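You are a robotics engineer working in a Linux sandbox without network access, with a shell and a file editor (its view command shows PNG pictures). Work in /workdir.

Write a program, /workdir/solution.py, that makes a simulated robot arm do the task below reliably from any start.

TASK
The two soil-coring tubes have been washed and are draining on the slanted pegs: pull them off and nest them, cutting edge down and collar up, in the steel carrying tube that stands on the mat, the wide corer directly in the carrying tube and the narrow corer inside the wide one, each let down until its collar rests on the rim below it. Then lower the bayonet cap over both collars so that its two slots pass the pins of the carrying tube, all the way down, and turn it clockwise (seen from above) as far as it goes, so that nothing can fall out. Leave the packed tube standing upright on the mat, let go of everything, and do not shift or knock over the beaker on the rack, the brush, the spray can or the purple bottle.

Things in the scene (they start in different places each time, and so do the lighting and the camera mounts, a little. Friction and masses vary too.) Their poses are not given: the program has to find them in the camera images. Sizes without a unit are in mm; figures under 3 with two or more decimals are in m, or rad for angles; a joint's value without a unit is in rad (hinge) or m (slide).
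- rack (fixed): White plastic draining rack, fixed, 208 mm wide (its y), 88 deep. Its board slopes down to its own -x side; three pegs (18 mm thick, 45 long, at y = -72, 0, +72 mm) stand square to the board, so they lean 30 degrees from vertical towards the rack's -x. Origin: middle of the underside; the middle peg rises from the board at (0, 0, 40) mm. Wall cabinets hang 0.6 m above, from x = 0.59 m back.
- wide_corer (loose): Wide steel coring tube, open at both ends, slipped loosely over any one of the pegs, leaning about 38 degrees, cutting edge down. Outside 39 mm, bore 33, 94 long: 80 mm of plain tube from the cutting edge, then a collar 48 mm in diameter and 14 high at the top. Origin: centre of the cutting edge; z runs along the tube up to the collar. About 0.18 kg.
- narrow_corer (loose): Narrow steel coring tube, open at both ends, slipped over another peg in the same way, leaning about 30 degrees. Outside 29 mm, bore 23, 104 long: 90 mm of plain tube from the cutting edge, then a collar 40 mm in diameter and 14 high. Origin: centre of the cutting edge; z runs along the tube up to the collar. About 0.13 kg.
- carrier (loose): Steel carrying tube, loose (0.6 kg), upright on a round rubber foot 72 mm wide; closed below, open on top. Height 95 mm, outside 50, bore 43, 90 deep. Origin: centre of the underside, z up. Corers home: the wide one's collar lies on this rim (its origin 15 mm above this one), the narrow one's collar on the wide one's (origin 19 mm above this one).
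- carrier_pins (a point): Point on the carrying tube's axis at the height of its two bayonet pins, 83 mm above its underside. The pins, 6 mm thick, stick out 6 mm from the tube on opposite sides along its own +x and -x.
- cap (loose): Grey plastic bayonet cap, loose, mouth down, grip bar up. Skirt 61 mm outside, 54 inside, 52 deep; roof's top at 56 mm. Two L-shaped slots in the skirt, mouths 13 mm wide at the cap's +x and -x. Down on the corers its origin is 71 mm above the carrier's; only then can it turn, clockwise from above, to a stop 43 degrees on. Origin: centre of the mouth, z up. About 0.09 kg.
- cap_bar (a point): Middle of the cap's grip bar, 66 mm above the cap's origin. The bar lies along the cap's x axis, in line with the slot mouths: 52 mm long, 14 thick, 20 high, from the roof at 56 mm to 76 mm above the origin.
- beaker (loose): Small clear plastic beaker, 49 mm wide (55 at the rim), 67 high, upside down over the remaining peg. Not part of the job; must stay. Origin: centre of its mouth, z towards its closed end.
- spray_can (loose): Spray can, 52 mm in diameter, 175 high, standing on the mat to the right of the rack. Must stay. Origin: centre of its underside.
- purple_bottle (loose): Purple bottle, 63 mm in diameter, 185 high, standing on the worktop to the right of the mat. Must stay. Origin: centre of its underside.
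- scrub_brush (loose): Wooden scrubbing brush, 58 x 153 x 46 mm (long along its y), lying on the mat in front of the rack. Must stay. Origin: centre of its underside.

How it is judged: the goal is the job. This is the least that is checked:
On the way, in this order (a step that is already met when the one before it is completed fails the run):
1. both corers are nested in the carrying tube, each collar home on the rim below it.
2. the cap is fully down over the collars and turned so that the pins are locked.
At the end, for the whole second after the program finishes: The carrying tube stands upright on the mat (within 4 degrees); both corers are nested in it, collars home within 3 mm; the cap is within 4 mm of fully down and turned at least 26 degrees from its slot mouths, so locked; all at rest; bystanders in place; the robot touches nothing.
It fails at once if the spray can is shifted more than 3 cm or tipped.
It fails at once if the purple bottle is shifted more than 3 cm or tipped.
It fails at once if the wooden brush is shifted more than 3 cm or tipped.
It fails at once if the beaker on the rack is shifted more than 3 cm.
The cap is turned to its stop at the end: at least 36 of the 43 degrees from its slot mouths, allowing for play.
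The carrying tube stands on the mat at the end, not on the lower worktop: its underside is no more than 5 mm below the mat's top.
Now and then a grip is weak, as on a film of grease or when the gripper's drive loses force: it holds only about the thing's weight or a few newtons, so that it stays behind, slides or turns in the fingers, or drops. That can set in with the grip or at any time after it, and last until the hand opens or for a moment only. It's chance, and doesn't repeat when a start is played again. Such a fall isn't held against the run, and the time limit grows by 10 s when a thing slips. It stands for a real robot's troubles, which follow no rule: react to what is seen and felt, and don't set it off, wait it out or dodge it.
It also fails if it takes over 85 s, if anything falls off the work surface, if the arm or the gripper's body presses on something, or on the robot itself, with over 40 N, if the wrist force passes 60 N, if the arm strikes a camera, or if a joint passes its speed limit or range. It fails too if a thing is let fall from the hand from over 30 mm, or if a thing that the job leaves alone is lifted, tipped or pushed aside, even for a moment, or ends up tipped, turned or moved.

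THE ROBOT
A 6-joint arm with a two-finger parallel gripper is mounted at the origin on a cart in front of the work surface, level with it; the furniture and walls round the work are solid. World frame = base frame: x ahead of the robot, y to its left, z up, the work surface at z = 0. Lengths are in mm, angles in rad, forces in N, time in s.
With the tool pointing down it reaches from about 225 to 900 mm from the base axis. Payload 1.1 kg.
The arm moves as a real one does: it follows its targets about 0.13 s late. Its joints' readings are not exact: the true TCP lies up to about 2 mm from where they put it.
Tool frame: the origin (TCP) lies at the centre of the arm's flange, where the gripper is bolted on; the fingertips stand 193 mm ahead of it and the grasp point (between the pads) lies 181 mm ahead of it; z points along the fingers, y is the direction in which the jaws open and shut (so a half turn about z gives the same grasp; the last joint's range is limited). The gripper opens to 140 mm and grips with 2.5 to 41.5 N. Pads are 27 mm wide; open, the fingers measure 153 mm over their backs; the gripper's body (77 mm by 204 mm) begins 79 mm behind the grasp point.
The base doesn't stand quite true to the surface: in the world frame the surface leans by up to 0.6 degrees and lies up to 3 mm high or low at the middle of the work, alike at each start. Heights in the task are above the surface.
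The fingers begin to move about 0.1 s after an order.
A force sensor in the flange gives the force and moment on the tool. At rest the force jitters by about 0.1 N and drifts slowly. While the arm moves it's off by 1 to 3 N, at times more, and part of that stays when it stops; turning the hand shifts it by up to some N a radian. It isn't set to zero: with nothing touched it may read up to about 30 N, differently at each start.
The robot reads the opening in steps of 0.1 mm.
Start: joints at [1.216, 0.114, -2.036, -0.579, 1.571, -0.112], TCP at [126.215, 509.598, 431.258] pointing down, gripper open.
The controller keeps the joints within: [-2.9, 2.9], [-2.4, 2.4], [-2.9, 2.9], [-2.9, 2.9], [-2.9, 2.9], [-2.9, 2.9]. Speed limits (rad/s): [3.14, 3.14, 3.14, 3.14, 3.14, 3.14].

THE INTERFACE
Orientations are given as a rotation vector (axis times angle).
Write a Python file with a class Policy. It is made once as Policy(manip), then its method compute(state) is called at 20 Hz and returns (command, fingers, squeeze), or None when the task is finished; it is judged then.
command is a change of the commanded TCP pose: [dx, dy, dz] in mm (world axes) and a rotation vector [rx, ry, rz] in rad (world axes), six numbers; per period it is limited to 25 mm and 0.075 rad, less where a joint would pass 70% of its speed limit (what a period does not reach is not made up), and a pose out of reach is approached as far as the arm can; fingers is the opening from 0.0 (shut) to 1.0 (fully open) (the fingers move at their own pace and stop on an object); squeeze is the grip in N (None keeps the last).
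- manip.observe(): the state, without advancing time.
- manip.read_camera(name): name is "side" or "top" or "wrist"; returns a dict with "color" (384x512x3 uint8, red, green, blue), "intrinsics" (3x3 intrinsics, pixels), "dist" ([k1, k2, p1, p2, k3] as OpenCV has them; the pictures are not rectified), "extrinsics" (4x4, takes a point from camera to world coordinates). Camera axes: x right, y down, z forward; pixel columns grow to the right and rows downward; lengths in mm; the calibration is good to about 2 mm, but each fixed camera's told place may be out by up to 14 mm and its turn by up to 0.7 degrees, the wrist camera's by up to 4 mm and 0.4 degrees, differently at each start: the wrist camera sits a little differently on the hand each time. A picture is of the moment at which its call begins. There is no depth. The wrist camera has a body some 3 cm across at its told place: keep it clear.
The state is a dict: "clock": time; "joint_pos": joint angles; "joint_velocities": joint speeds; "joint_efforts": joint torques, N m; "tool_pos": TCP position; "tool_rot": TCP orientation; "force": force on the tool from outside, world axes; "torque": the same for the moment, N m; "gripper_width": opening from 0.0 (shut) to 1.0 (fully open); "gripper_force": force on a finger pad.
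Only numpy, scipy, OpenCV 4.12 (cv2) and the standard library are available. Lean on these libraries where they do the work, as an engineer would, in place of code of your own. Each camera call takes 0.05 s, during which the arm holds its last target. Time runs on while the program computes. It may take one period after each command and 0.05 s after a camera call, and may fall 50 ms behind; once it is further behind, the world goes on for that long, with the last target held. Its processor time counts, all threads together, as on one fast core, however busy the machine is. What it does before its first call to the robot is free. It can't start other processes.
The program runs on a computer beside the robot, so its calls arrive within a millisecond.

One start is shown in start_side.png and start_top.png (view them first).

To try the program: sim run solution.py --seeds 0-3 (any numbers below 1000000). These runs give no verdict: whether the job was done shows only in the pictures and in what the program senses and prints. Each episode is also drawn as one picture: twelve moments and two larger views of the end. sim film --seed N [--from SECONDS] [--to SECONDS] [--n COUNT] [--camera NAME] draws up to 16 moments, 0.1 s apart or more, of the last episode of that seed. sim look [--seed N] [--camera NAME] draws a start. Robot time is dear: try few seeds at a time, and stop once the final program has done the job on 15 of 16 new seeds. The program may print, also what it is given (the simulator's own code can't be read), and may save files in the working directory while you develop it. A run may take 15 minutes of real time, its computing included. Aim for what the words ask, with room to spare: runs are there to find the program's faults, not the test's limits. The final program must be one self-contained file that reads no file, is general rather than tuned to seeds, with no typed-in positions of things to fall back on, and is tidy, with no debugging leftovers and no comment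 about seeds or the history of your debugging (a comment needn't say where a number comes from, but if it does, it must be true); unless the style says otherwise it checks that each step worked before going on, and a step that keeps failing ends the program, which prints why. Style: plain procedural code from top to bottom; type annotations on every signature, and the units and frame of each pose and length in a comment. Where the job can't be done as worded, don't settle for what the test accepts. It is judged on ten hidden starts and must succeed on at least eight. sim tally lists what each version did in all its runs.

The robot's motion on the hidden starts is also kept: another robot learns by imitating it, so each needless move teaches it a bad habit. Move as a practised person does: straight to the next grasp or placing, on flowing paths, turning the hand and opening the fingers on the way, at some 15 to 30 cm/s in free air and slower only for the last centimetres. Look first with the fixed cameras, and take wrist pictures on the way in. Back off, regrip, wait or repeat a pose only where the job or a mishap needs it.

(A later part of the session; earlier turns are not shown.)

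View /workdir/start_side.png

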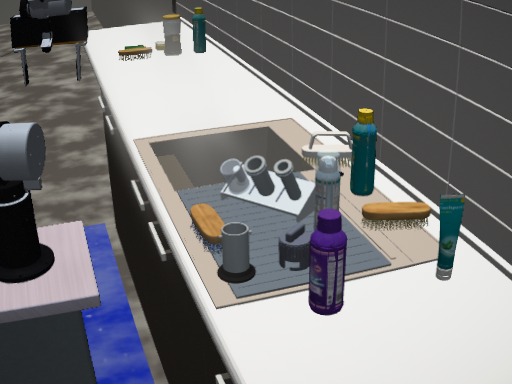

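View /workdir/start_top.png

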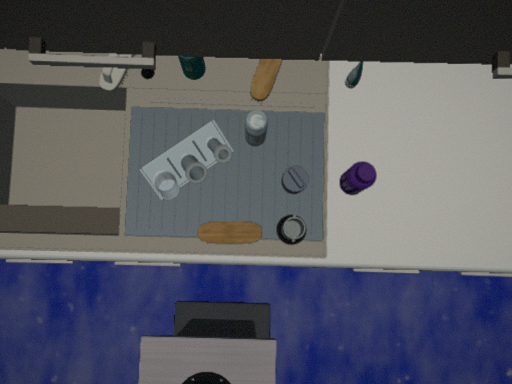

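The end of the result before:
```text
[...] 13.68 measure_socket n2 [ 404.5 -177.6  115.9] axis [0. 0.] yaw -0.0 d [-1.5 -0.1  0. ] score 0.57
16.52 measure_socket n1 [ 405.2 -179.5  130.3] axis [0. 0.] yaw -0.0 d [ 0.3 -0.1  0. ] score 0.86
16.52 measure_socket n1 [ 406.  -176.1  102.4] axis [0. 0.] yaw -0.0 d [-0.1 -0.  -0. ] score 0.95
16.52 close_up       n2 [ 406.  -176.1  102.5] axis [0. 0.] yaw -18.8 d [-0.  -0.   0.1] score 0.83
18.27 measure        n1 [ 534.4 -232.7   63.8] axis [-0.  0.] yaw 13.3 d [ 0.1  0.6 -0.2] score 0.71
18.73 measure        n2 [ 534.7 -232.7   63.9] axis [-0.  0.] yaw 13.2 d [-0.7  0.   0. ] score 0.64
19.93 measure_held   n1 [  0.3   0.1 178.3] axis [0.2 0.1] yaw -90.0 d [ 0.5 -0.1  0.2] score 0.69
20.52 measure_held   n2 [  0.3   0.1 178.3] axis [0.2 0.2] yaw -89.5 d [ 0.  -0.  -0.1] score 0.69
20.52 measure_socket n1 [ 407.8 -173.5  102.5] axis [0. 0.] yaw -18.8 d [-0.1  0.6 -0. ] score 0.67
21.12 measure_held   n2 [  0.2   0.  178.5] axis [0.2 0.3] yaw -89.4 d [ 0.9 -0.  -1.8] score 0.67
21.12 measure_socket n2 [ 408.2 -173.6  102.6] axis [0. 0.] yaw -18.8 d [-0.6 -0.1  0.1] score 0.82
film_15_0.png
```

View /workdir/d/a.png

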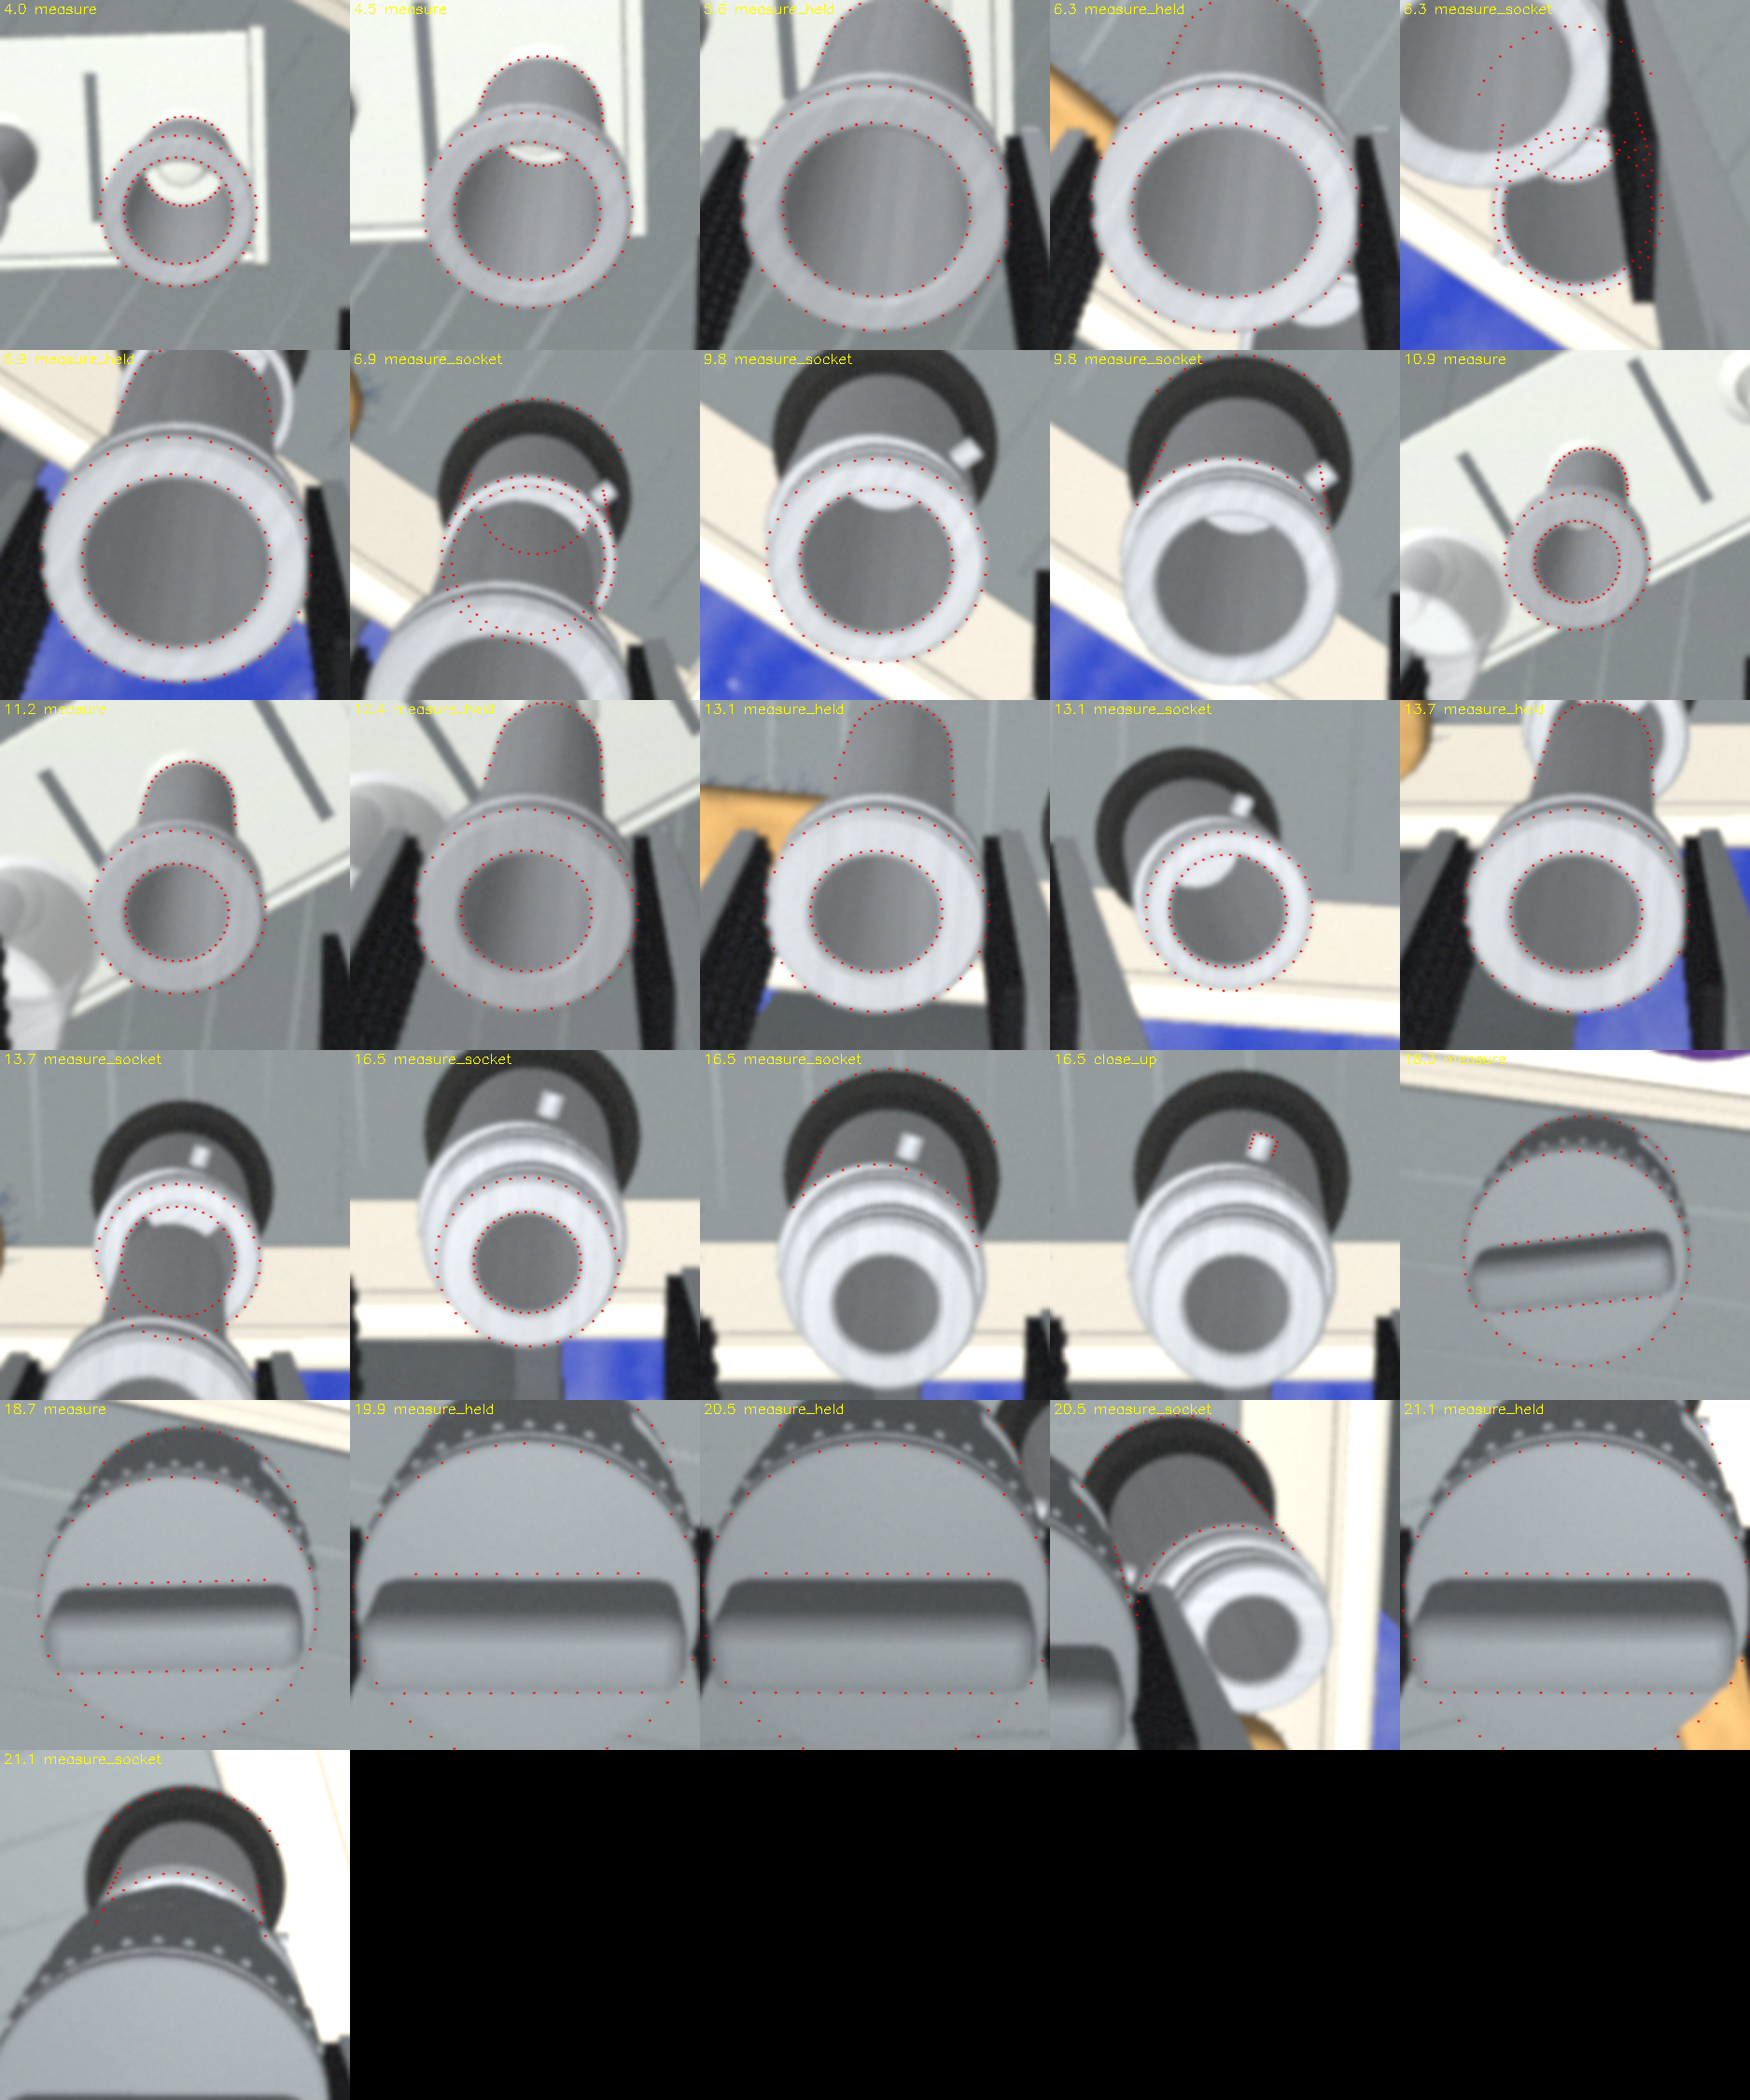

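```bash
cd /workdir; python3 an.py ticks 0 4.8 5.7;  python3 an.py ticks 0 6.6 9.4; python3 an.py ticks 0 20.9 25.8
```

View /workdir/pics/film_15_0.png

```text
 4.83 [547.6 -25.9 135.7] [ 17.1 -24.2  32. ] cmd- [  4.5   3.7 -11.2] F [ 10.4  12.6 -23.2] M [-28.7  25.8  -5.9] w 66.0 g 0 pick_corer/pick/glide/follow 0
 4.88 [549.2 -24.6 131.2] [ 17.2 -24.2  32. ] cmd- [ 2.9  2.3 -6.7] F [ 10.3  11.9 -22.7] M [-28.1  24.8  -6. ] w 66.0 g 0 pick_corer/pick/close_on/pause 0
 4.92 [550.4 -23.6 128.1] [ 17.2 -24.1  32. ] cmd- [ 1.7  1.3 -3.6] F [ 10.5  12.7 -22.3] M [-27.8  25.2  -6.1] w 66.0 g 0 pick_corer/pick/close_on/pause 0
 4.97 [551.2 -22.9 126.5] [ 17.2 -24.1  32. ] cmd- [ 0.9  0.7 -2. ] F [ 10.2  12.2 -22.9] M [-28.5  26.4  -5.1] w 66.0 g 0 pick_corer/pick/close_on/pause 0
 5.03 [551.7 -22.6 126. ] [ 17.2 -24.2  32. ] cmd- [ 0.4  0.3 -1.5] F [ 10.   12.6 -22.6] M [-28.9  25.8  -5.6] w 61.3 g 0 pick_corer/pick/close_on/pause 0
 5.08 [552.1 -22.4 126.1] [ 17.2 -24.2  32.1] cmd- [ 0.   0.2 -1.6] F [ 10.3  12.1 -22.5] M [-27.6  25.5  -5.1] w 52.5 g 0 pick_corer/pick/close_on/pause 0
 5.12 [552.3 -22.4 126.3] [ 17.2 -24.2  32.1] cmd- [-0.2  0.1 -1.8] F [  9.5  12.4 -23.1] M [-34.3  29.3  -5.9] w 46.7 g 40 pick_corer/pick/close_on/pause 1
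 5.17 [552.4 -22.3 126.3] [ 17.2 -24.3  32.1] cmd- [-0.8 -0.3 -0.7] F [  9.8  11.9 -22.6] M [-36.7  29.7  -8. ] w 46.7 g 40 pick_corer/glide/follow 2
 5.22 [552.4 -22.2 126.3] [ 17.2 -24.3  32.1] cmd- [-2.2 -1.4  2.3] F [  9.8  12.2 -22.2] M [-32.3  31.3  -6. ] w 46.7 g 40 pick_corer/glide/follow 0
 5.28 [552.4 -22.2 126.3] [ 17.2 -24.3  32.1] cmd- [-4.3 -2.9  6.8] F [ 10.   12.1 -22.9] M [-35.3  32.6  -6.6] w 46.7 g 40 pick_corer/glide/follow 0
 5.33 [552.2 -22.2 126.7] [ 17.2 -24.2  32.1] cmd- [-6.8 -4.8 12.3] F [ 11.1  12.9 -24.7] M [-36.4  29.   -7.8] w 46.7 g 40 pick_corer/glide/follow 0
 5.38 [551.1 -22.5 128.3] [ 17.2 -24.1  32.2] cmd- [-8.8 -6.7 17.3] F [ 11.1  13.5 -24.6] M [-33.3  26.6  -7.1] w 46.7 g 40 pick_corer/glide/follow 0
 5.42 [549.3 -23.4 131.8] [ 17.3 -24.   32.2] cmd- [-10.3  -8.1  21. ] F [ 10.9  13.1 -25.1] M [-34.3  26.   -7.9] w 46.7 g 40 pick_corer/glide/follow 0
 5.47 [547.  -25.  136.9] [ 17.3 -24.   32.2] cmd- [-11.3  -8.9  23.2] F [ 10.7  12.9 -24.4] M [-36.   30.9  -7.1] w 46.7 g 40 pick_corer/glide/follow 0
 5.53 [544.2 -27.1 143.1] [ 17.3 -24.1  32.2] cmd- [-11.8  -9.3  24.1] F [ 10.5  12.3 -23.6] M [-38.3  35.7  -7.7] w 46.7 g 40 pick_corer/glide/follow 0
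 5.58 [541.2 -29.3 150. ] [ 17.2 -24.1  32.2] cmd- [-10.4  -8.1  20.6] F [ 10.   12.8 -23.9] M [-40.7  40.2  -4.7] w 46.7 g 40 pick_corer/glide/follow 0
 5.62 [538.1 -31.7 157.3] [ 17.2 -24.1  32.2] cmd- [-10.9  -8.6  19.6] F [  9.5  12.9 -24. ] M [-42.8  43.4  -6.1] w 46.7 g 40 put_in/follow 45
 6.62 [ 412.7 -163.3  214.1] [ 1.9 -2.8 34.4] cmd- [ -8.4 -13.3  -2.4] F [  9.5  12.5 -25.8] M [  8.5 -28.  -12.7] w 46.7 g 40 put_in/glide/follow 0
 6.67 [ 409.2 -168.2  213.5] [ 1.4 -2.1 34.4] cmd- [-4.9 -8.4 -1.9] F [ 10.4  12.4 -26. ] M [ 10.5 -30.4 -14.4] w 46.7 g 40 put_in/glide/follow 0
 6.72 [ 406.9 -171.6  213.2] [ 1.1 -1.6 34.4] cmd- [-2.6 -5.  -1.5] F [ 10.9  12.4 -25.9] M [ 12.1 -33.6 -13.3] w 46.7 g 40 put_in/pause 1
 6.78 [ 405.7 -173.6  212.9] [ 0.9 -1.3 34.5] cmd- [-1.4 -2.9 -1.2] F [ 10.1  12.4 -26.5] M [ 14.1 -34.1 -13.2] w 46.7 g 40 put_in/pause 0
 6.83 [ 405.1 -174.7  212.7] [ 0.8 -1.2 34.5] cmd- [-0.8 -1.9 -1. ] F [ 10.8  12.9 -26.3] M [ 16.8 -37.  -13.8] w 46.7 g 40 put_in/pause 0
 6.88 [ 404.9 -175.2  212.6] [ 0.8 -1.1 34.5] cmd- [-0.6 -1.4 -0.9] F [ 10.4  12.9 -26.3] M [ 19.  -37.9 -12.6] w 46.7 g 40 put_in/pause 0
 6.92 [ 404.8 -175.4  212.5] [ 0.8 -1.1 34.5] cmd- [-0.  -1.9 -1. ] F [ 10.2  13.6 -26.4] M [ 19.1 -40.  -12.8] w 46.7 g 40 put_in/glide/follow 45
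 7.03 [ 404.8 -175.6  212.4] [ 0.7 -1.  34.5] cmd- [ 0.6 -2.8 -1.2] F [ 10.5  13.3 -26.6] M [ 19.8 -38.3 -13.5] w 46.7 g 40 put_in/glide/follow 1
 7.08 [ 404.8 -176.   212.4] [ 0.7 -1.  34.5] cmd- [ 0.6 -2.4 -2.4] F [ 10.3  13.5 -26.2] M [ 22.8 -37.8 -13.4] w 46.7 g 40 put_in/lower 0
 7.12 [ 404.9 -176.8  212.3] [ 0.6 -0.8 34.5] cmd- [ 0.5 -1.5 -4.1] F [  9.9  13.3 -25.8] M [ 22.  -37.6 -13.1] w 46.7 g 40 put_in/lower 0
 7.17 [ 405.3 -177.7  212. ] [ 0.5 -0.7 34.5] cmd- [ 0.1 -0.6 -5.6] F [ 10.3  13.5 -25.9] M [ 17.1 -43.5 -13.2] w 46.7 g 40 put_in/lower 1
 7.22 [ 405.4 -178.1  210.9] [ 0.4 -0.5 34.4] cmd- [-0.  -0.3 -6.3] F [ 10.3  13.5 -26.5] M [ 21.7 -38.9 -13.1] w 46.7 g 40 put_in/lower 0
 7.28 [ 405.9 -178.5  209.9] [ 0.4 -0.5 34.4] cmd- [-0.5  0.1 -7. ] F [ 10.7  13.  -26.7] M [ 19.4 -43.1 -13.3] w 46.7 g 40 put_in/lower 0
 7.33 [ 406.3 -178.8  208.6] [ 0.3 -0.6 34.4] cmd- [-0.9  0.4 -7.5] F [ 11.2  13.  -26. ] M [ 17.8 -43.6 -13. ] w 46.7 g 40 put_in/lower 0
 7.38 [ 406.3 -178.7  206.9] [ 0.3 -0.6 34.4] cmd- [-0.9  0.3 -7.4] F [ 11.2  13.  -26.3] M [ 19.7 -42.2 -13.1] w 46.7 g 40 put_in/lower 0
 7.42 [ 406.1 -178.5  204.9] [ 0.3 -0.5 34.4] cmd- [-0.7  0.1 -7.2] F [ 10.   13.2 -26.5] M [ 19.9 -40.9 -13. ] w 46.7 g 40 put_in/lower 0
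 7.47 [ 406.  -178.3  202.9] [ 0.4 -0.5 34.4] cmd- [-0.6 -0.1 -7. ] F [ 10.6  13.2 -26.5] M [ 19.3 -40.7 -13.6] w 46.7 g 40 put_in/lower 0
 7.53 [ 405.9 -178.2  201. ] [ 0.4 -0.5 34.5] cmd- [-0.5 -0.2 -6.9] F [ 10.8  13.3 -26.4] M [ 20.4 -41.6 -13.5] w 46.7 g 40 put_in/lower 0
 7.58 [ 405.9 -178.1  199.3] [ 0.4 -0.5 34.5] cmd- [-0.5 -0.3 -6.8] F [ 10.8  13.4 -26.7] M [ 20.3 -41.  -13.7] w 46.7 g 40 put_in/lower 0
 7.62 [ 405.9 -178.   197.5] [ 0.4 -0.5 34.5] cmd- [-0.5 -0.3 -6.8] F [ 10.3  13.2 -27.1] M [ 21.  -42.4 -13.3] w 46.7 g 40 put_in/lower 0
 7.67 [ 405.9 -178.   195.7] [ 0.4 -0.5 34.5] cmd- [-0.5 -0.4 -8.1] F [ 10.1  13.1 -26.3] M [ 20.2 -41.1 -12.9] w 46.7 g 40 put_in/lower 0
 7.72 [ 405.9 -178.   194. ] [ 0.4 -0.5 34.5] cmd- [ -0.5  -0.4 -10.6] F [ 10.   13.3 -26.6] M [ 21.2 -40.6 -13.6] w 46.7 g 40 put_in/lower 0
 7.78 [ 406.  -178.   192.1] [ 0.3 -0.5 34.5] cmd- [ -0.6  -0.4 -14.2] F [ 10.4  13.4 -26. ] M [ 20.6 -41.3 -13.6] w 46.7 g 40 put_in/lower 0
 7.83 [ 406.2 -178.1  189.6] [ 0.3 -0.6 34.5] cmd- [ -0.8  -0.3 -17.2] F [ 10.6  13.4 -26.1] M [ 20.2 -40.4 -13.9] w 46.7 g 40 put_in/lower 0
 7.88 [ 406.4 -178.2  186.1] [ 0.3 -0.6 34.5] cmd- [ -1.   -0.2 -19.2] F [ 10.8  13.8 -25.4] M [ 20.  -41.2 -13. ] w 46.7 g 40 put_in/lower 0
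 7.92 [ 406.4 -178.2  181.4] [ 0.3 -0.6 34.5] cmd- [ -1.   -0.2 -20. ] F [ 10.3  14.1 -25. ] M [ 19.2 -41.4 -13. ] w 46.7 g 40 put_in/lower 0
 7.97 [ 406.2 -178.1  176. ] [ 0.3 -0.6 34.5] cmd- [ -0.8  -0.3 -20.1] F [  9.7  12.7 -26.3] M [ 19.1 -40.9 -12.8] w 46.7 g 40 put_in/lower 0
 8.03 [ 406.1 -178.   170.4] [ 0.3 -0.5 34.5] cmd- [ -0.7  -0.4 -20. ] F [ 10.4  13.  -27. ] M [ 20.9 -41.2 -13.3] w 46.7 g 40 put_in/lower 0
 8.07 [ 406.  -177.9  164.8] [ 0.3 -0.5 34.5] cmd- [ -0.6  -0.5 -19.9] F [ 10.7  14.  -26.5] M [ 21.2 -41.6 -13.4] w 46.7 g 40 put_in/lower 0
 8.12 [ 405.9 -177.9  159.2] [ 0.4 -0.5 34.5] cmd- [ -0.6  -0.5 -19.8] F [  9.7  13.1 -25.8] M [ 19.9 -40.3 -12.7] w 46.7 g 40 put_in/lower 0
 8.18 [ 405.9 -177.9  153.7] [ 0.4 -0.5 34.5] cmd- [ -0.6  -0.5 -19. ] F [  9.9  13.6 -26. ] M [ 19.9 -40.3 -14.1] w 46.7 g 40 put_in/lower 0
 8.22 [ 406.  -177.9  148.2] [ 0.4 -0.5 34.5] cmd- [ -0.6  -0.5 -17.3] F [ 10.1  13.2 -25.4] M [ 20.  -41.4 -14.2] w 46.7 g 40 put_in/lower 0
 8.28 [ 405.9 -177.9  142.8] [ 0.4 -0.5 34.5] cmd- [ -0.5  -0.5 -14.9] F [ 10.9  13.1 -26.5] M [ 20.8 -41.4 -12.8] w 46.7 g 40 put_in/lower 0
 8.32 [ 405.8 -177.8  137.8] [ 0.4 -0.4 34.5] cmd- [ -0.4  -0.6 -12.3] F [ 10.5  11.4 -25.9] M [ 19.4 -40.8 -13.5] w 46.7 g 40 put_in/lower 0
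 8.38 [ 405.6 -177.7  133.4] [ 0.4 -0.4 34.5] cmd- [-0.2 -0.7 -9.9] F [ 10.3  12.2 -27.1] M [ 18.6 -40.5 -13.2] w 46.7 g 40 put_in/lower 0
 8.43 [ 405.5 -177.7  129.9] [ 0.4 -0.4 34.5] cmd- [-0.2 -0.7 -7.9] F [ 10.4  12.7 -26.3] M [ 19.8 -40.4 -13. ] w 46.7 g 40 put_in/lower 0
 8.47 [ 405.6 -177.7  127.2] [ 0.4 -0.4 34.5] cmd- [-0.2 -0.7 -6.4] F [ 10.2  12.7 -26.1] M [ 19.9 -41.8 -14.2] w 46.7 g 40 put_in/lower 0
 8.53 [ 405.7 -177.8  125.1] [ 0.4 -0.4 34.5] cmd- [-0.3 -0.6 -5.4] F [ 10.2  13.4 -26.7] M [ 19.8 -42.  -13.2] w 46.7 g 40 put_in/lower 0
 8.57 [ 405.8 -177.8  123.5] [ 0.4 -0.5 34.5] cmd- [-0.4 -0.6 -4.6] F [ 10.5  12.7 -26.8] M [ 19.2 -42.3 -12.6] w 46.7 g 40 put_in/lower 0
 8.62 [ 405.9 -177.9  122.3] [ 0.4 -0.5 34.5] cmd- [-0.5 -0.5 -4. ] F [ 10.6  12.2 -26.8] M [ 18.9 -41.6 -13.3] w 46.7 g 40 put_in/lower 0
 8.68 [ 406.  -177.9  121.3] [ 0.3 -0.5 34.5] cmd- [-0.6 -0.5 -3.6] F [ 10.4  12.6 -26.7] M [ 19.5 -41.3 -13.6] w 46.7 g 40 put_in/lower 0
 8.72 [ 406.  -177.9  120.4] [ 0.3 -0.5 34.5] cmd- [-0.6 -0.4 -3.3] F [ 10.9  13.  -26.1] M [ 19.5 -41.1 -13.2] w 46.7 g 40 put_in/lower 0
 8.78 [ 406.  -177.9  119.7] [ 0.3 -0.5 34.5] cmd- [-0.6 -0.4 -3.2] F [ 11.4  12.9 -26.5] M [ 20.1 -41.5 -13.1] w 46.7 g 40 put_in/lower 0
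 8.82 [ 406.  -178.   119.1] [ 0.3 -0.5 34.5] cmd- [-0.6 -0.4 -3.2] F [ 10.4  13.1 -26.7] M [ 20.6 -41.1 -13.1] w 46.7 g 40 put_in/lower 0
 8.88 [ 406.  -178.   118.5] [ 0.3 -0.5 34.5] cmd- [-0.6 -0.4 -3.2] F [ 10.4  12.8 -26.8] M [ 20.1 -41.4 -13.8] w 46.7 g 40 put_in/lower 0
 8.93 [ 406.  -178.   117.9] [ 0.3 -0.5 34.5] cmd- [-0.6 -0.4 -3.1] F [ 10.2  12.9 -25.8] M [ 20.  -40.3 -13.1] w 46.7 g 40 put_in/lower 0
 8.97 [ 406.2 -178.   117.4] [ 0.3 -0.6 34.5] cmd- [-0.8 -0.3 -3.3] F [ 10.   12.8 -23. ] M [ 33.6 -24.  -13.9] w 46.7 g 40 put_in/lower 0
 9.03 [ 406.7 -178.4  117.3] [ 0.2 -0.7 34.5] cmd- [-1.3 -0.  -1.2] F [  9.3  13.2 -18.9] M [ 41.   -8.4 -12.6] w 46.7 g 40 put_in/lower 0
 9.07 [ 407.1 -178.5  117.2] [ 0.2 -0.7 34.5] cmd- [-1.7  0.1 -1.1] F [  7.3  15.2 -13.3] M [103.6  44.  -11.4] w 46.7 g 40 withdraw/let_go/pause 0
 9.12 [ 407.1 -178.5  117.2] [ 0.2 -0.7 34.5] cmd- [-1.7  0.1 -1.1] F [  8.   15.  -14.2] M [ 91.5  30.  -10.5] w 46.7 g 40 withdraw/let_go/pause 0
 9.18 [ 407.1 -178.5  117.3] [ 0.2 -0.7 34.5] cmd- [-1.7  0.1 -1.2] F [  9.6  13.5 -19.3] M [ 54.4 -12.5 -11. ] w 46.7 g 40 withdraw/let_go/pause 0
 9.22 [ 406.7 -178.4  117.1] [ 0.2 -0.7 34.5] cmd- [-1.3 -0.  -1. ] F [  9.9  12.7 -24.9] M [ 22.2 -38.7 -12.5] w 51.4 g 0 withdraw/let_go/pause 0
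 9.28 [ 406.4 -178.2  116.8] [ 0.3 -0.6 34.5] cmd- [-1.  -0.2  0.3] F [ 10.3  13.1 -24.1] M [ 20.8 -39.7 -13.3] w 59.2 g 0 withdraw/glide/follow 0
 9.32 [ 406.2 -178.1  116.7] [ 0.3 -0.5 34.5] cmd- [-0.9 -0.3  3.4] F [ 10.4  13.  -24.4] M [ 20.1 -40.9 -13.2] w 62.8 g 0 withdraw/glide/follow 1
 9.38 [ 406.  -178.   116.7] [ 0.3 -0.5 34.5] cmd- [-0.6 -0.4  8. ] F [ 10.7  12.9 -24.4] M [ 19.7 -42.3 -13.6] w 64.1 g 0 withdraw/glide/follow 0
20.93 [ 411.8 -174.2  200.1] [  -0.3    0.2 -107.1] cmd- [-3.9  1.  -2.3] F [  4.1   5.1 -26.8] M [32.5  9.3  6.7] w 60.1 g 40 put_in/pause 0
20.98 [ 409.9 -173.2  199.8] [  -0.3    0.2 -107.7] cmd- [-1.9 -0.1 -2. ] F [  5.6   5.  -26.2] M [31.9  6.8  7.4] w 60.1 g 40 put_in/pause 0
21.02 [ 409.1 -172.8  199.5] [  -0.3    0.2 -108. ] cmd- [-1.1 -0.5 -1.7] F [  5.1   5.7 -25.7] M [31.2  3.3  6.4] w 60.1 g 40 put_in/pause 0
21.07 [ 408.8 -172.8  199.2] [  -0.3    0.2 -108.1] cmd- [-0.8 -0.5 -1.5] F [  5.8   5.2 -26. ] M [30.  3.  7.] w 60.1 g 40 put_in/pause 0
21.12 [ 408.7 -172.9  199.2] [  -0.3    0.2 -108.2] cmd- [-1.  -0.7 -2.1] F [  5.4   5.2 -25.6] M [28.8  2.2  7.6] w 60.1 g 40 put_in/glide/follow 34
21.23 [ 408.5 -173.1  199.1] [  -0.3    0.2 -108.3] cmd- [-0.9 -0.6 -2.4] F [  6.    4.9 -25.7] M [28.9  2.2  7.2] w 60.1 g 40 put_in/glide/follow 0
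21.27 [ 408.3 -173.3  198.9] [  -0.3    0.3 -108.3] cmd- [-0.7 -0.5 -3.5] F [  5.6   5.6 -25.3] M [31.3  2.3  6.9] w 60.1 g 40 put_in/lower 0
21.32 [ 408.1 -173.6  198.5] [  -0.3    0.3 -108.4] cmd- [-0.5 -0.1 -4.8] F [  5.6   5.1 -25.8] M [29.3  1.5  6.7] w 60.1 g 40 put_in/lower 0
21.38 [ 407.9 -173.8  197.8] [  -0.2    0.3 -108.4] cmd- [-0.3  0.  -5.9] F [  5.1   5.3 -24.9] M [28.9  1.8  7.1] w 60.1 g 40 put_in/lower 0
21.43 [ 407.9 -173.9  196.8] [  -0.2    0.3 -108.4] cmd- [-0.3  0.2 -6.7] F [  5.8   5.8 -25.4] M [29.6  1.   7.4] w 60.1 g 40 put_in/lower 0
21.48 [ 407.8 -174.   195.4] [  -0.2    0.4 -108.4] cmd- [-0.2  0.2 -7. ] F [  5.2   5.3 -25.3] M [29.2  1.9  6.6] w 60.1 g 40 put_in/lower 0
21.52 [ 407.7 -173.9  193.6] [  -0.2    0.4 -108.4] cmd- [-0.1  0.2 -6.9] F [  4.9   5.9 -25.7] M [29.9  2.1  7.4] w 60.1 g 40 put_in/lower 0
21.57 [ 407.6 -173.9  191.7] [  -0.1    0.4 -108.4] cmd- [ 0.   0.1 -6.8] F [  5.3   5.9 -25.9] M [29.7  1.9  7.2] w 60.1 g 40 put_in/lower 0
21.62 [ 407.5 -173.8  189.8] [  -0.1    0.4 -108.4] cmd- [ 0.1  0.1 -6.7] F [  5.5   5.3 -25.8] M [28.7  2.2  6.4] w 60.1 g 40 put_in/lower 0
21.68 [ 407.5 -173.8  188. ] [  -0.1    0.4 -108.4] cmd- [ 0.1  0.  -6.6] F [  5.1   5.3 -26. ] M [29.6  1.5  7.6] w 60.1 g 40 put_in/lower 0
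21.73 [ 407.5 -173.8  186.3] [  -0.1    0.4 -108.4] cmd- [ 0.1  0.  -6.6] F [  5.5   5.3 -25.1] M [29.2  2.1  7.7] w 60.1 g 40 put_in/lower 0
21.77 [ 407.5 -173.8  184.6] [  -0.1    0.4 -108.4] cmd- [ 0.1  0.  -6.6] F [  5.5   5.8 -25.7] M [29.5  1.1  7.3] w 60.1 g 40 put_in/lower 0
21.82 [ 407.5 -173.8  182.8] [  -0.1    0.4 -108.4] cmd- [ 0.1  0.  -6.7] F [  6.2   5.2 -25.7] M [28.7  1.8  7.2] w 60.1 g 40 put_in/lower 0
21.88 [ 407.5 -173.8  181.1] [  -0.1    0.4 -108.4] cmd- [ 0.1  0.1 -6.7] F [  5.3   4.7 -25.7] M [28.4  1.9  6.1] w 60.1 g 40 put_in/lower 0
21.93 [ 407.5 -173.8  179.4] [  -0.1    0.4 -108.4] cmd- [ 0.1  0.1 -6.7] F [  5.4   5.7 -24.7] M [28.6  1.8  6.7] w 60.1 g 40 put_in/lower 0
21.98 [ 407.5 -173.8  177.7] [  -0.1    0.4 -108.4] cmd- [ 0.1  0.1 -6.7] F [  5.    5.3 -25.1] M [29.   2.4  6. ] w 60.1 g 40 put_in/lower 0
22.02 [ 407.5 -173.8  175.9] [  -0.1    0.4 -108.4] cmd- [ 0.   0.1 -6.8] F [  5.2   5.5 -25.5] M [28.7  2.1  6.5] w 60.1 g 40 put_in/lower 0
22.07 [ 407.5 -173.8  174.2] [  -0.1    0.4 -108.4] cmd- [ 0.   0.1 -6.8] F [  5.2   4.9 -25.3] M [28.1  1.3  7.2] w 60.1 g 40 put_in/lower 0
22.12 [ 407.5 -173.8  172.4] [  -0.1    0.4 -108.4] cmd- [ 0.   0.1 -6.8] F [  5.2   4.8 -25.4] M [28.8  2.1  8.2] w 60.1 g 40 put_in/lower 1
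22.18 [ 407.5 -173.8  170.7] [  -0.1    0.4 -108.4] cmd- [ 0.   0.1 -6.8] F [  5.1   5.2 -25.7] M [28.3  1.4  6.9] w 60.1 g 40 put_in/lower 0
22.23 [ 407.5 -173.8  169. ] [  -0.1    0.4 -108.4] cmd- [ 0.   0.1 -6.8] F [  5.3   5.3 -25.7] M [28.6  2.1  7.6] w 60.1 g 40 put_in/lower 0
22.27 [ 407.5 -173.8  167.2] [  -0.1    0.4 -108.4] cmd- [ 0.   0.1 -6.8] F [  4.9   5.2 -25.5] M [29.6  3.3  7.8] w 60.1 g 40 put_in/lower 0
22.32 [ 407.5 -173.8  165.5] [  -0.1    0.4 -108.4] cmd- [ 0.   0.1 -6.8] F [  5.5   5.6 -25.6] M [29.5  2.5  6.5] w 60.1 g 40 put_in/lower 0
22.38 [ 407.5 -173.8  163.7] [  -0.1    0.4 -108.4] cmd- [ 0.   0.1 -6.8] F [  5.6   6.  -25.4] M [29.9  3.1  6.7] w 60.1 g 40 put_in/lower 0
22.43 [ 407.6 -173.8  162. ] [  -0.1    0.4 -108.4] cmd- [ 0.   0.1 -6.8] F [  5.7   5.6 -25.3] M [29.5  2.2  7.1] w 60.1 g 40 put_in/lower 0
22.48 [ 407.5 -173.8  160.2] [  -0.1    0.4 -108.4] cmd- [ 0.   0.1 -6.8] F [  5.6   5.2 -25.7] M [28.5  0.9  6.3] w 60.1 g 40 put_in/lower 1
22.52 [ 407.6 -173.8  158.5] [  -0.1    0.4 -108.4] cmd- [ 0.   0.1 -6.8] F [  5.3   5.5 -25.6] M [29.5  1.5  7.7] w 60.1 g 40 put_in/lower 0
22.57 [ 407.6 -173.8  156.7] [  -0.1    0.4 -108.4] cmd- [ 0.   0.1 -6.8] F [  4.8   5.5 -25.2] M [28.5  0.8  6.9] w 60.1 g 40 put_in/lower 0
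22.62 [ 407.6 -173.8  155. ] [  -0.1    0.4 -108.4] cmd- [ 0.   0.1 -6.8] F [  4.9   4.7 -25.6] M [28.7  1.4  6.7] w 60.1 g 40 put_in/lower 0
22.68 [ 407.6 -173.8  153.2] [  -0.1    0.4 -108.4] cmd- [ 0.   0.1 -6.8] F [  5.2   4.5 -25.8] M [29.1  1.9  7.2] w 60.1 g 40 put_in/lower 0
22.73 [ 407.6 -173.8  151.5] [  -0.1    0.4 -108.4] cmd- [ 0.   0.1 -6.8] F [  5.    4.9 -25.6] M [28.4  2.3  7.2] w 60.1 g 40 put_in/lower 0
22.77 [ 407.6 -173.8  149.7] [  -0.1    0.4 -108.4] cmd- [ 0.   0.1 -6.8] F [  5.3   4.9 -25.9] M [29.6  0.7  7.6] w 60.1 g 40 put_in/lower 0
22.82 [ 407.6 -173.8  148. ] [  -0.1    0.4 -108.4] cmd- [ 0.   0.1 -6.8] F [  5.6   6.4 -26. ] M [30.8  1.6  6.9] w 60.1 g 40 put_in/lower 0
22.88 [ 407.6 -173.8  146.2] [  -0.1    0.4 -108.4] cmd- [ 0.   0.1 -7.5] F [  5.5   6.1 -25.6] M [30.1  0.6  6.7] w 60.1 g 40 put_in/lower 0
22.93 [ 407.6 -173.8  144.5] [  -0.1    0.4 -108.4] cmd- [ 0.   0.1 -7.7] F [  5.2   5.8 -24.9] M [28.8  3.2  7.1] w 60.1 g 40 put_in/lower 0
22.98 [ 407.6 -173.8  142.6] [  -0.1    0.4 -108.4] cmd- [-0.   0.1 -7.5] F [  4.8   5.4 -25.7] M [28.6  1.7  6.5] w 60.1 g 40 put_in/lower 0
23.02 [ 407.6 -173.9  140.6] [  -0.1    0.4 -108.4] cmd- [-0.   0.1 -6.7] F [  4.7   5.4 -25.6] M [28.2  1.4  6.3] w 60.1 g 40 put_in/lower 0
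23.07 [ 407.5 -173.8  138.5] [  -0.1    0.4 -108.4] cmd- [ 0.   0.1 -5.6] F [  5.1   4.6 -25. ] M [27.4  1.2  6.3] w 60.1 g 40 put_in/lower 0
23.12 [ 407.4 -173.8  136.7] [  -0.1    0.4 -108.4] cmd- [ 0.1  0.  -4.6] F [  4.9   5.1 -25.1] M [24.7  1.4  6.2] w 60.1 g 40 put_in/lower 0
23.18 [ 407.4 -173.7  135.2] [  -0.1    0.4 -108.4] cmd- [ 0.2 -0.  -3.8] F [  4.7   5.4 -26. ] M [24.7  1.7  7.3] w 60.1 g 40 put_in/lower 0
23.23 [ 407.4 -173.8  134.1] [  -0.1    0.4 -108.4] cmd- [ 0.1  0.  -3.2] F [  4.6   5.8 -25.6] M [27.2  1.   7.5] w 60.1 g 40 put_in/lower 0
23.27 [ 408.1 -174.1  133.8] [  -0.2    0.3 -108.4] cmd- [-0.5  0.3 -2.2] F [  4.    6.  -20.3] M [36.7 17.9  6.5] w 60.1 g 40 put_in/lower 0
23.32 [ 408.7 -174.4  133.8] [  -0.2    0.2 -108.4] cmd- [-1.1  0.7 -2.2] F [  3.4   6.4 -17. ] M [47.3 35.3  7.2] w 60.1 g 40 lock 1
23.38 [ 408.9 -174.6  133.8] [  -0.3    0.2 -108.4] cmd- [-1.3  0.8 -2.2] F [  3.4   6.6 -16.7] M [48.9 41.8  6.2] w 60.1 g 40 lock 0
23.43 [ 408.9 -174.6  133.8] [  -0.3    0.1 -108.6] cmd- [-1.3  0.8 -2.2] F [  4.7   5.8 -17.6] M [37.8 21.2  9.8] w 60.1 g 40 lock 0
23.48 [ 408.9 -174.6  133.8] [  -0.3    0.1 -109.1] cmd- [-1.4  0.8 -2.2] F [  5.3   4.8 -18.9] M [28.4  0.5 10.9] w 60.1 g 40 lock 0
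23.52 [ 409.  -174.6  133.8] [  -0.3    0.1 -110.1] cmd- [-1.3  0.8 -2.2] F [  5.4   5.8 -19.4] M [27.  -1.7  9.1] w 60.1 g 40 lock 0
23.57 [ 409.  -174.6  133.8] [  -0.3    0.1 -111.5] cmd- [-1.3  0.8 -2.2] F [  5.8   5.1 -19.1] M [25.7 -0.   8.7] w 60.1 g 40 lock 0
23.62 [ 409.  -174.6  133.8] [  -0.3    0.1 -113.4] cmd- [-1.4  0.8 -2.2] F [  5.6   5.1 -19. ] M [27.4  1.9  9.1] w 60.1 g 40 lock 0
23.68 [ 409.  -174.5  133.8] [  -0.3    0.1 -115.4] cmd- [-1.4  0.7 -2.2] F [  3.1   5.1 -18.9] M [27.1  2.6  8.9] w 60.1 g 40 lock 0
23.73 [ 409.  -174.5  133.8] [  -0.2    0.1 -117.6] cmd- [-1.4  0.7 -2.2] F [  4.4   5.3 -18.5] M [30.7  2.2  9.6] w 60.1 g 40 lock 0
23.77 [ 409.  -174.5  133.8] [  -0.2    0.1 -119.8] cmd- [-1.4  0.7 -2.2] F [  4.6   6.2 -18.1] M [32.8  1.4  9.3] w 60.1 g 40 lock 1
23.82 [ 409.  -174.5  133.8] [  -0.2    0.1 -122.1] cmd- [-1.4  0.7 -2.2] F [  5.6   5.7 -18.4] M [33.7  3.9  8. ] w 60.1 g 40 lock 0
23.88 [ 409.  -174.5  133.8] [  -0.2    0.1 -124.4] cmd- [-1.4  0.7 -2.2] F [  4.2   5.6 -18. ] M [35.   4.6  8.3] w 60.1 g 40 lock 1
23.93 [ 409.  -174.5  133.8] [  -0.2    0.1 -126.7] cmd- [-1.4  0.7 -2.2] F [  4.5   5.1 -18.9] M [35.6  3.5  8.5] w 60.1 g 40 lock 0
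23.98 [ 409.  -174.5  133.8] [  -0.2    0.1 -129. ] cmd- [-1.4  0.7 -2.2] F [  4.2   5.  -18.8] M [36.4  5.1  8.9] w 60.1 g 40 lock 0
24.02 [ 409.  -174.5  133.8] [  -0.2    0.1 -131.3] cmd- [-1.4  0.7 -2.2] F [  3.3   6.8 -19. ] M [37.6  2.7  7.6] w 60.1 g 40 lock 0
24.07 [ 409.  -174.5  133.8] [  -0.1    0.1 -133.5] cmd- [-1.4  0.7 -2.2] F [  3.5   7.  -20. ] M [38.2  2.3  7.8] w 60.1 g 40 lock 0
24.12 [ 409.1 -174.5  133.8] [  -0.1    0.1 -135.8] cmd- [-1.4  0.7 -2.2] F [  3.8   6.5 -18.8] M [39.7  1.5  6.9] w 60.1 g 40 lock 0
24.18 [ 409.1 -174.5  133.8] [  -0.1    0.1 -138.1] cmd- [-1.4  0.7 -2.2] F [  3.2   6.4 -18.1] M [39.1  1.4  7.3] w 60.1 g 40 lock 0
24.23 [ 409.1 -174.5  133.8] [  -0.1    0.1 -140.4] cmd- [-1.4  0.7 -2.2] F [  4.    6.3 -17.7] M [41.1 -0.   7.5] w 60.1 g 40 lock 0
24.27 [ 409.1 -174.5  133.8] [  -0.1    0.1 -142.3] cmd- [-1.4  0.7 -2.2] F [  3.3   6.5 -18. ] M [41.5 -0.1  7.2] w 60.1 g 40 lock 0
24.32 [ 409.1 -174.5  133.8] [  -0.1    0.1 -143.8] cmd- [-1.4  0.7 -2.2] F [  2.9   6.5 -17.2] M [40.5 -0.   6.5] w 60.1 g 40 lock 0
24.38 [ 409.1 -174.5  133.8] [  -0.1    0.1 -145.1] cmd- [-1.4  0.7 -2.2] F [  2.6   7.1 -18.3] M [41.9 -1.2  7.8] w 60.1 g 40 lock 0
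24.43 [ 409.1 -174.5  133.8] [  -0.1    0.1 -146.2] cmd- [-1.4  0.7 -2.2] F [  2.8   6.5 -17.6] M [43.1 -0.5  7.2] w 60.1 g 40 lock 0
24.48 [ 409.1 -174.5  133.8] [  -0.     0.1 -147.3] cmd- [-1.4  0.7 -2.2] F [  2.1   6.8 -18.2] M [43.4 -0.1  5.7] w 60.1 g 40 lock 1
24.52 [ 409.1 -174.6  133.8] [  -0.1    0.1 -148.3] cmd- [-1.4  0.8 -2.2] F [  2.2   5.5 -18.4] M [20.  -0.3 10.4] w 60.1 g 40 lock 0
24.57 [ 409.  -174.7  133.8] [  -0.1    0.1 -149.4] cmd- [-1.4  0.8 -2.2] F [  2.7   6.5 -18.7] M [26.7  0.5 11.3] w 60.1 g 40 lock 0
24.62 [ 409.  -174.7  133.8] [  -0.1    0.1 -150.4] cmd- [-1.3  0.9 -2.2] F [  2.8   6.6 -18.3] M [26.4  0.7 10.8] w 60.1 g 40 lock 0
24.68 [ 409.  -174.8  133.8] [  -0.1    0.1 -151.4] cmd- [-1.3  0.9 -2.2] F [  2.2   6.8 -18.3] M [26.6  3.4  9.8] w 60.1 g 40 lock 0
24.73 [ 409.  -174.8  133.8] [  -0.1    0.1 -152.4] cmd- [-1.3  0.9 -2.2] F [  0.8   6.9 -18.6] M [26.2  3.6 10.2] w 60.1 g 40 lock 1
24.77 [ 409.  -174.8  133.8] [  -0.1    0.1 -153.4] cmd- [-1.3  0.9 -2.2] F [  1.4   6.7 -18.5] M [27.6  3.6 10.4] w 60.1 g 40 lock 0
24.82 [ 409.  -174.8  133.8] [  -0.     0.1 -154.4] cmd- [-1.3  0.9 -2.2] F [  1.9   7.3 -19.2] M [34.3  5.3 11.3] w 60.1 g 40 lock 0
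24.88 [ 409.  -174.7  133.8] [  -0.     0.  -155.4] cmd- [-1.3  0.8 -2.2] F [  1.7   7.6 -18.3] M [38.1  4.8 11.4] w 60.1 g 40 lock 0
24.93 [ 409.1 -174.7  133.8] [  -0.     0.  -156.4] cmd- [-1.4  0.8 -2.2] F [  1.7   7.7 -18.4] M [42.1  3.5 10.4] w 60.1 g 40 lock 0
24.98 [ 409.1 -174.6  133.8] [   0.     0.  -157.4] cmd- [-1.4  0.7 -2.2] F [  2.1   7.4 -18.4] M [44.6  1.5 11.1] w 60.1 g 40 lock 0
25.02 [ 409.1 -174.6  133.8] [   0.     0.  -158.4] cmd- [-1.4  0.7 -2.2] F [  2.4   7.4 -18.8] M [44.2  1.4  9.9] w 60.1 g 40 lock 0
25.07 [ 409.1 -174.6  133.8] [   0.     0.  -159.4] cmd- [-1.4  0.7 -2.2] F [  2.3   7.8 -18.3] M [47.5  2.1 10.4] w 60.1 g 40 lock 0
25.12 [ 409.2 -174.6  133.8] [   0.     0.  -160.4] cmd- [-1.4  0.6 -2.2] F [  1.8   7.8 -18.3] M [49.3  0.  10.3] w 60.1 g 40 lock/pause 0
25.18 [ 409.2 -174.5  133.8] [   0.     0.  -161.4] cmd- [-1.5  0.6 -2.2] F [  1.7   7.8 -18.2] M [49.7  0.   8.6] w 60.1 g 40 lock/pause 0
25.23 [ 409.2 -174.5  133.8] [   0.     0.  -162.1] cmd- [-1.5  0.6 -2.2] F [  2.2   7.8 -18.2] M [51.2  0.2  9.3] w 60.1 g 40 lock/pause 1
25.27 [ 409.2 -174.5  133.8] [   0.     0.  -162.5] cmd- [-1.5  0.6 -2.2] F [  1.8   8.2 -17.9] M [51.2 -0.3  9.8] w 60.1 g 40 lock/pause 0
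25.32 [ 409.2 -174.5  133.8] [   0.1    0.  -162.7] cmd- [-1.5  0.6 -2.2] F [  1.6   8.6 -18. ] M [49.8 -0.2  9.1] w 60.1 g 40 withdraw/let_go/pause 0
25.38 [ 409.2 -174.5  133.8] [   0.1    0.  -162.8] cmd- [-1.5  0.6 -2.2] F [  1.9   8.3 -18.1] M [50.  -0.6  9.6] w 60.1 g 40 withdraw/let_go/pause 0
25.43 [ 409.2 -174.5  133.8] [   0.1    0.  -162.8] cmd- [-1.5  0.6 -2.2] F [  1.7   8.3 -18.6] M [50.7 -1.2  8.4] w 60.1 g 40 withdraw/let_go/pause 0
25.48 [ 408.5 -174.1  133.2] [   0.1    0.1 -162.9] cmd- [-0.8  0.2 -1.6] F [  2.3   8.4 -24.9] M [48.7 -3.5  2.7] w 64.8 g 0 withdraw/let_go/pause 0
25.52 [ 407.9 -173.8  132.7] [   0.2    0.3 -162.9] cmd- [-0.2 -0.1  0.1] F [  2.1   8.1 -24.7] M [50.1 -2.7  2.3] w 72.7 g 0 withdraw/glide/follow 1
25.57 [ 407.8 -173.7  132.6] [   0.2    0.3 -162.9] cmd- [-0.1 -0.2  3.6] F [  1.8   8.3 -24.2] M [49.9 -3.2  1.4] w 76.2 g 0 withdraw/glide/follow 0
25.62 [ 407.5 -173.6  132.4] [   0.3    0.3 -163. ] cmd- [ 0.2 -0.3  8.9] F [  1.9   7.7 -24.4] M [47.9 -4.7  2.5] w 77.5 g 0 withdraw/glide/follow 0
25.68 [ 406.6 -173.1  132.6] [   0.4    0.5 -163. ] cmd- [ 1.1 -0.8 15.1] F [  1.6   8.3 -25. ] M [48.  -3.9  2. ] w 78.0 g 0 withdraw/glide/follow 0
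25.73 [ 405.9 -172.7  134.3] [   0.4    0.6 -163. ] cmd- [ 1.8 -1.2 20.6] F [  0.9   8.3 -25.1] M [50.5 -3.   1.6] w 78.1 g 0 withdraw/glide/follow 0
25.77 [ 405.8 -172.7  138.4] [   0.5    0.7 -163. ] cmd- [ 1.9 -1.2 24.2] F [  1.6   8.9 -24.9] M [49.5 -4.8  2.1] w 78.1 g 0 withdraw/glide/follow 0
```

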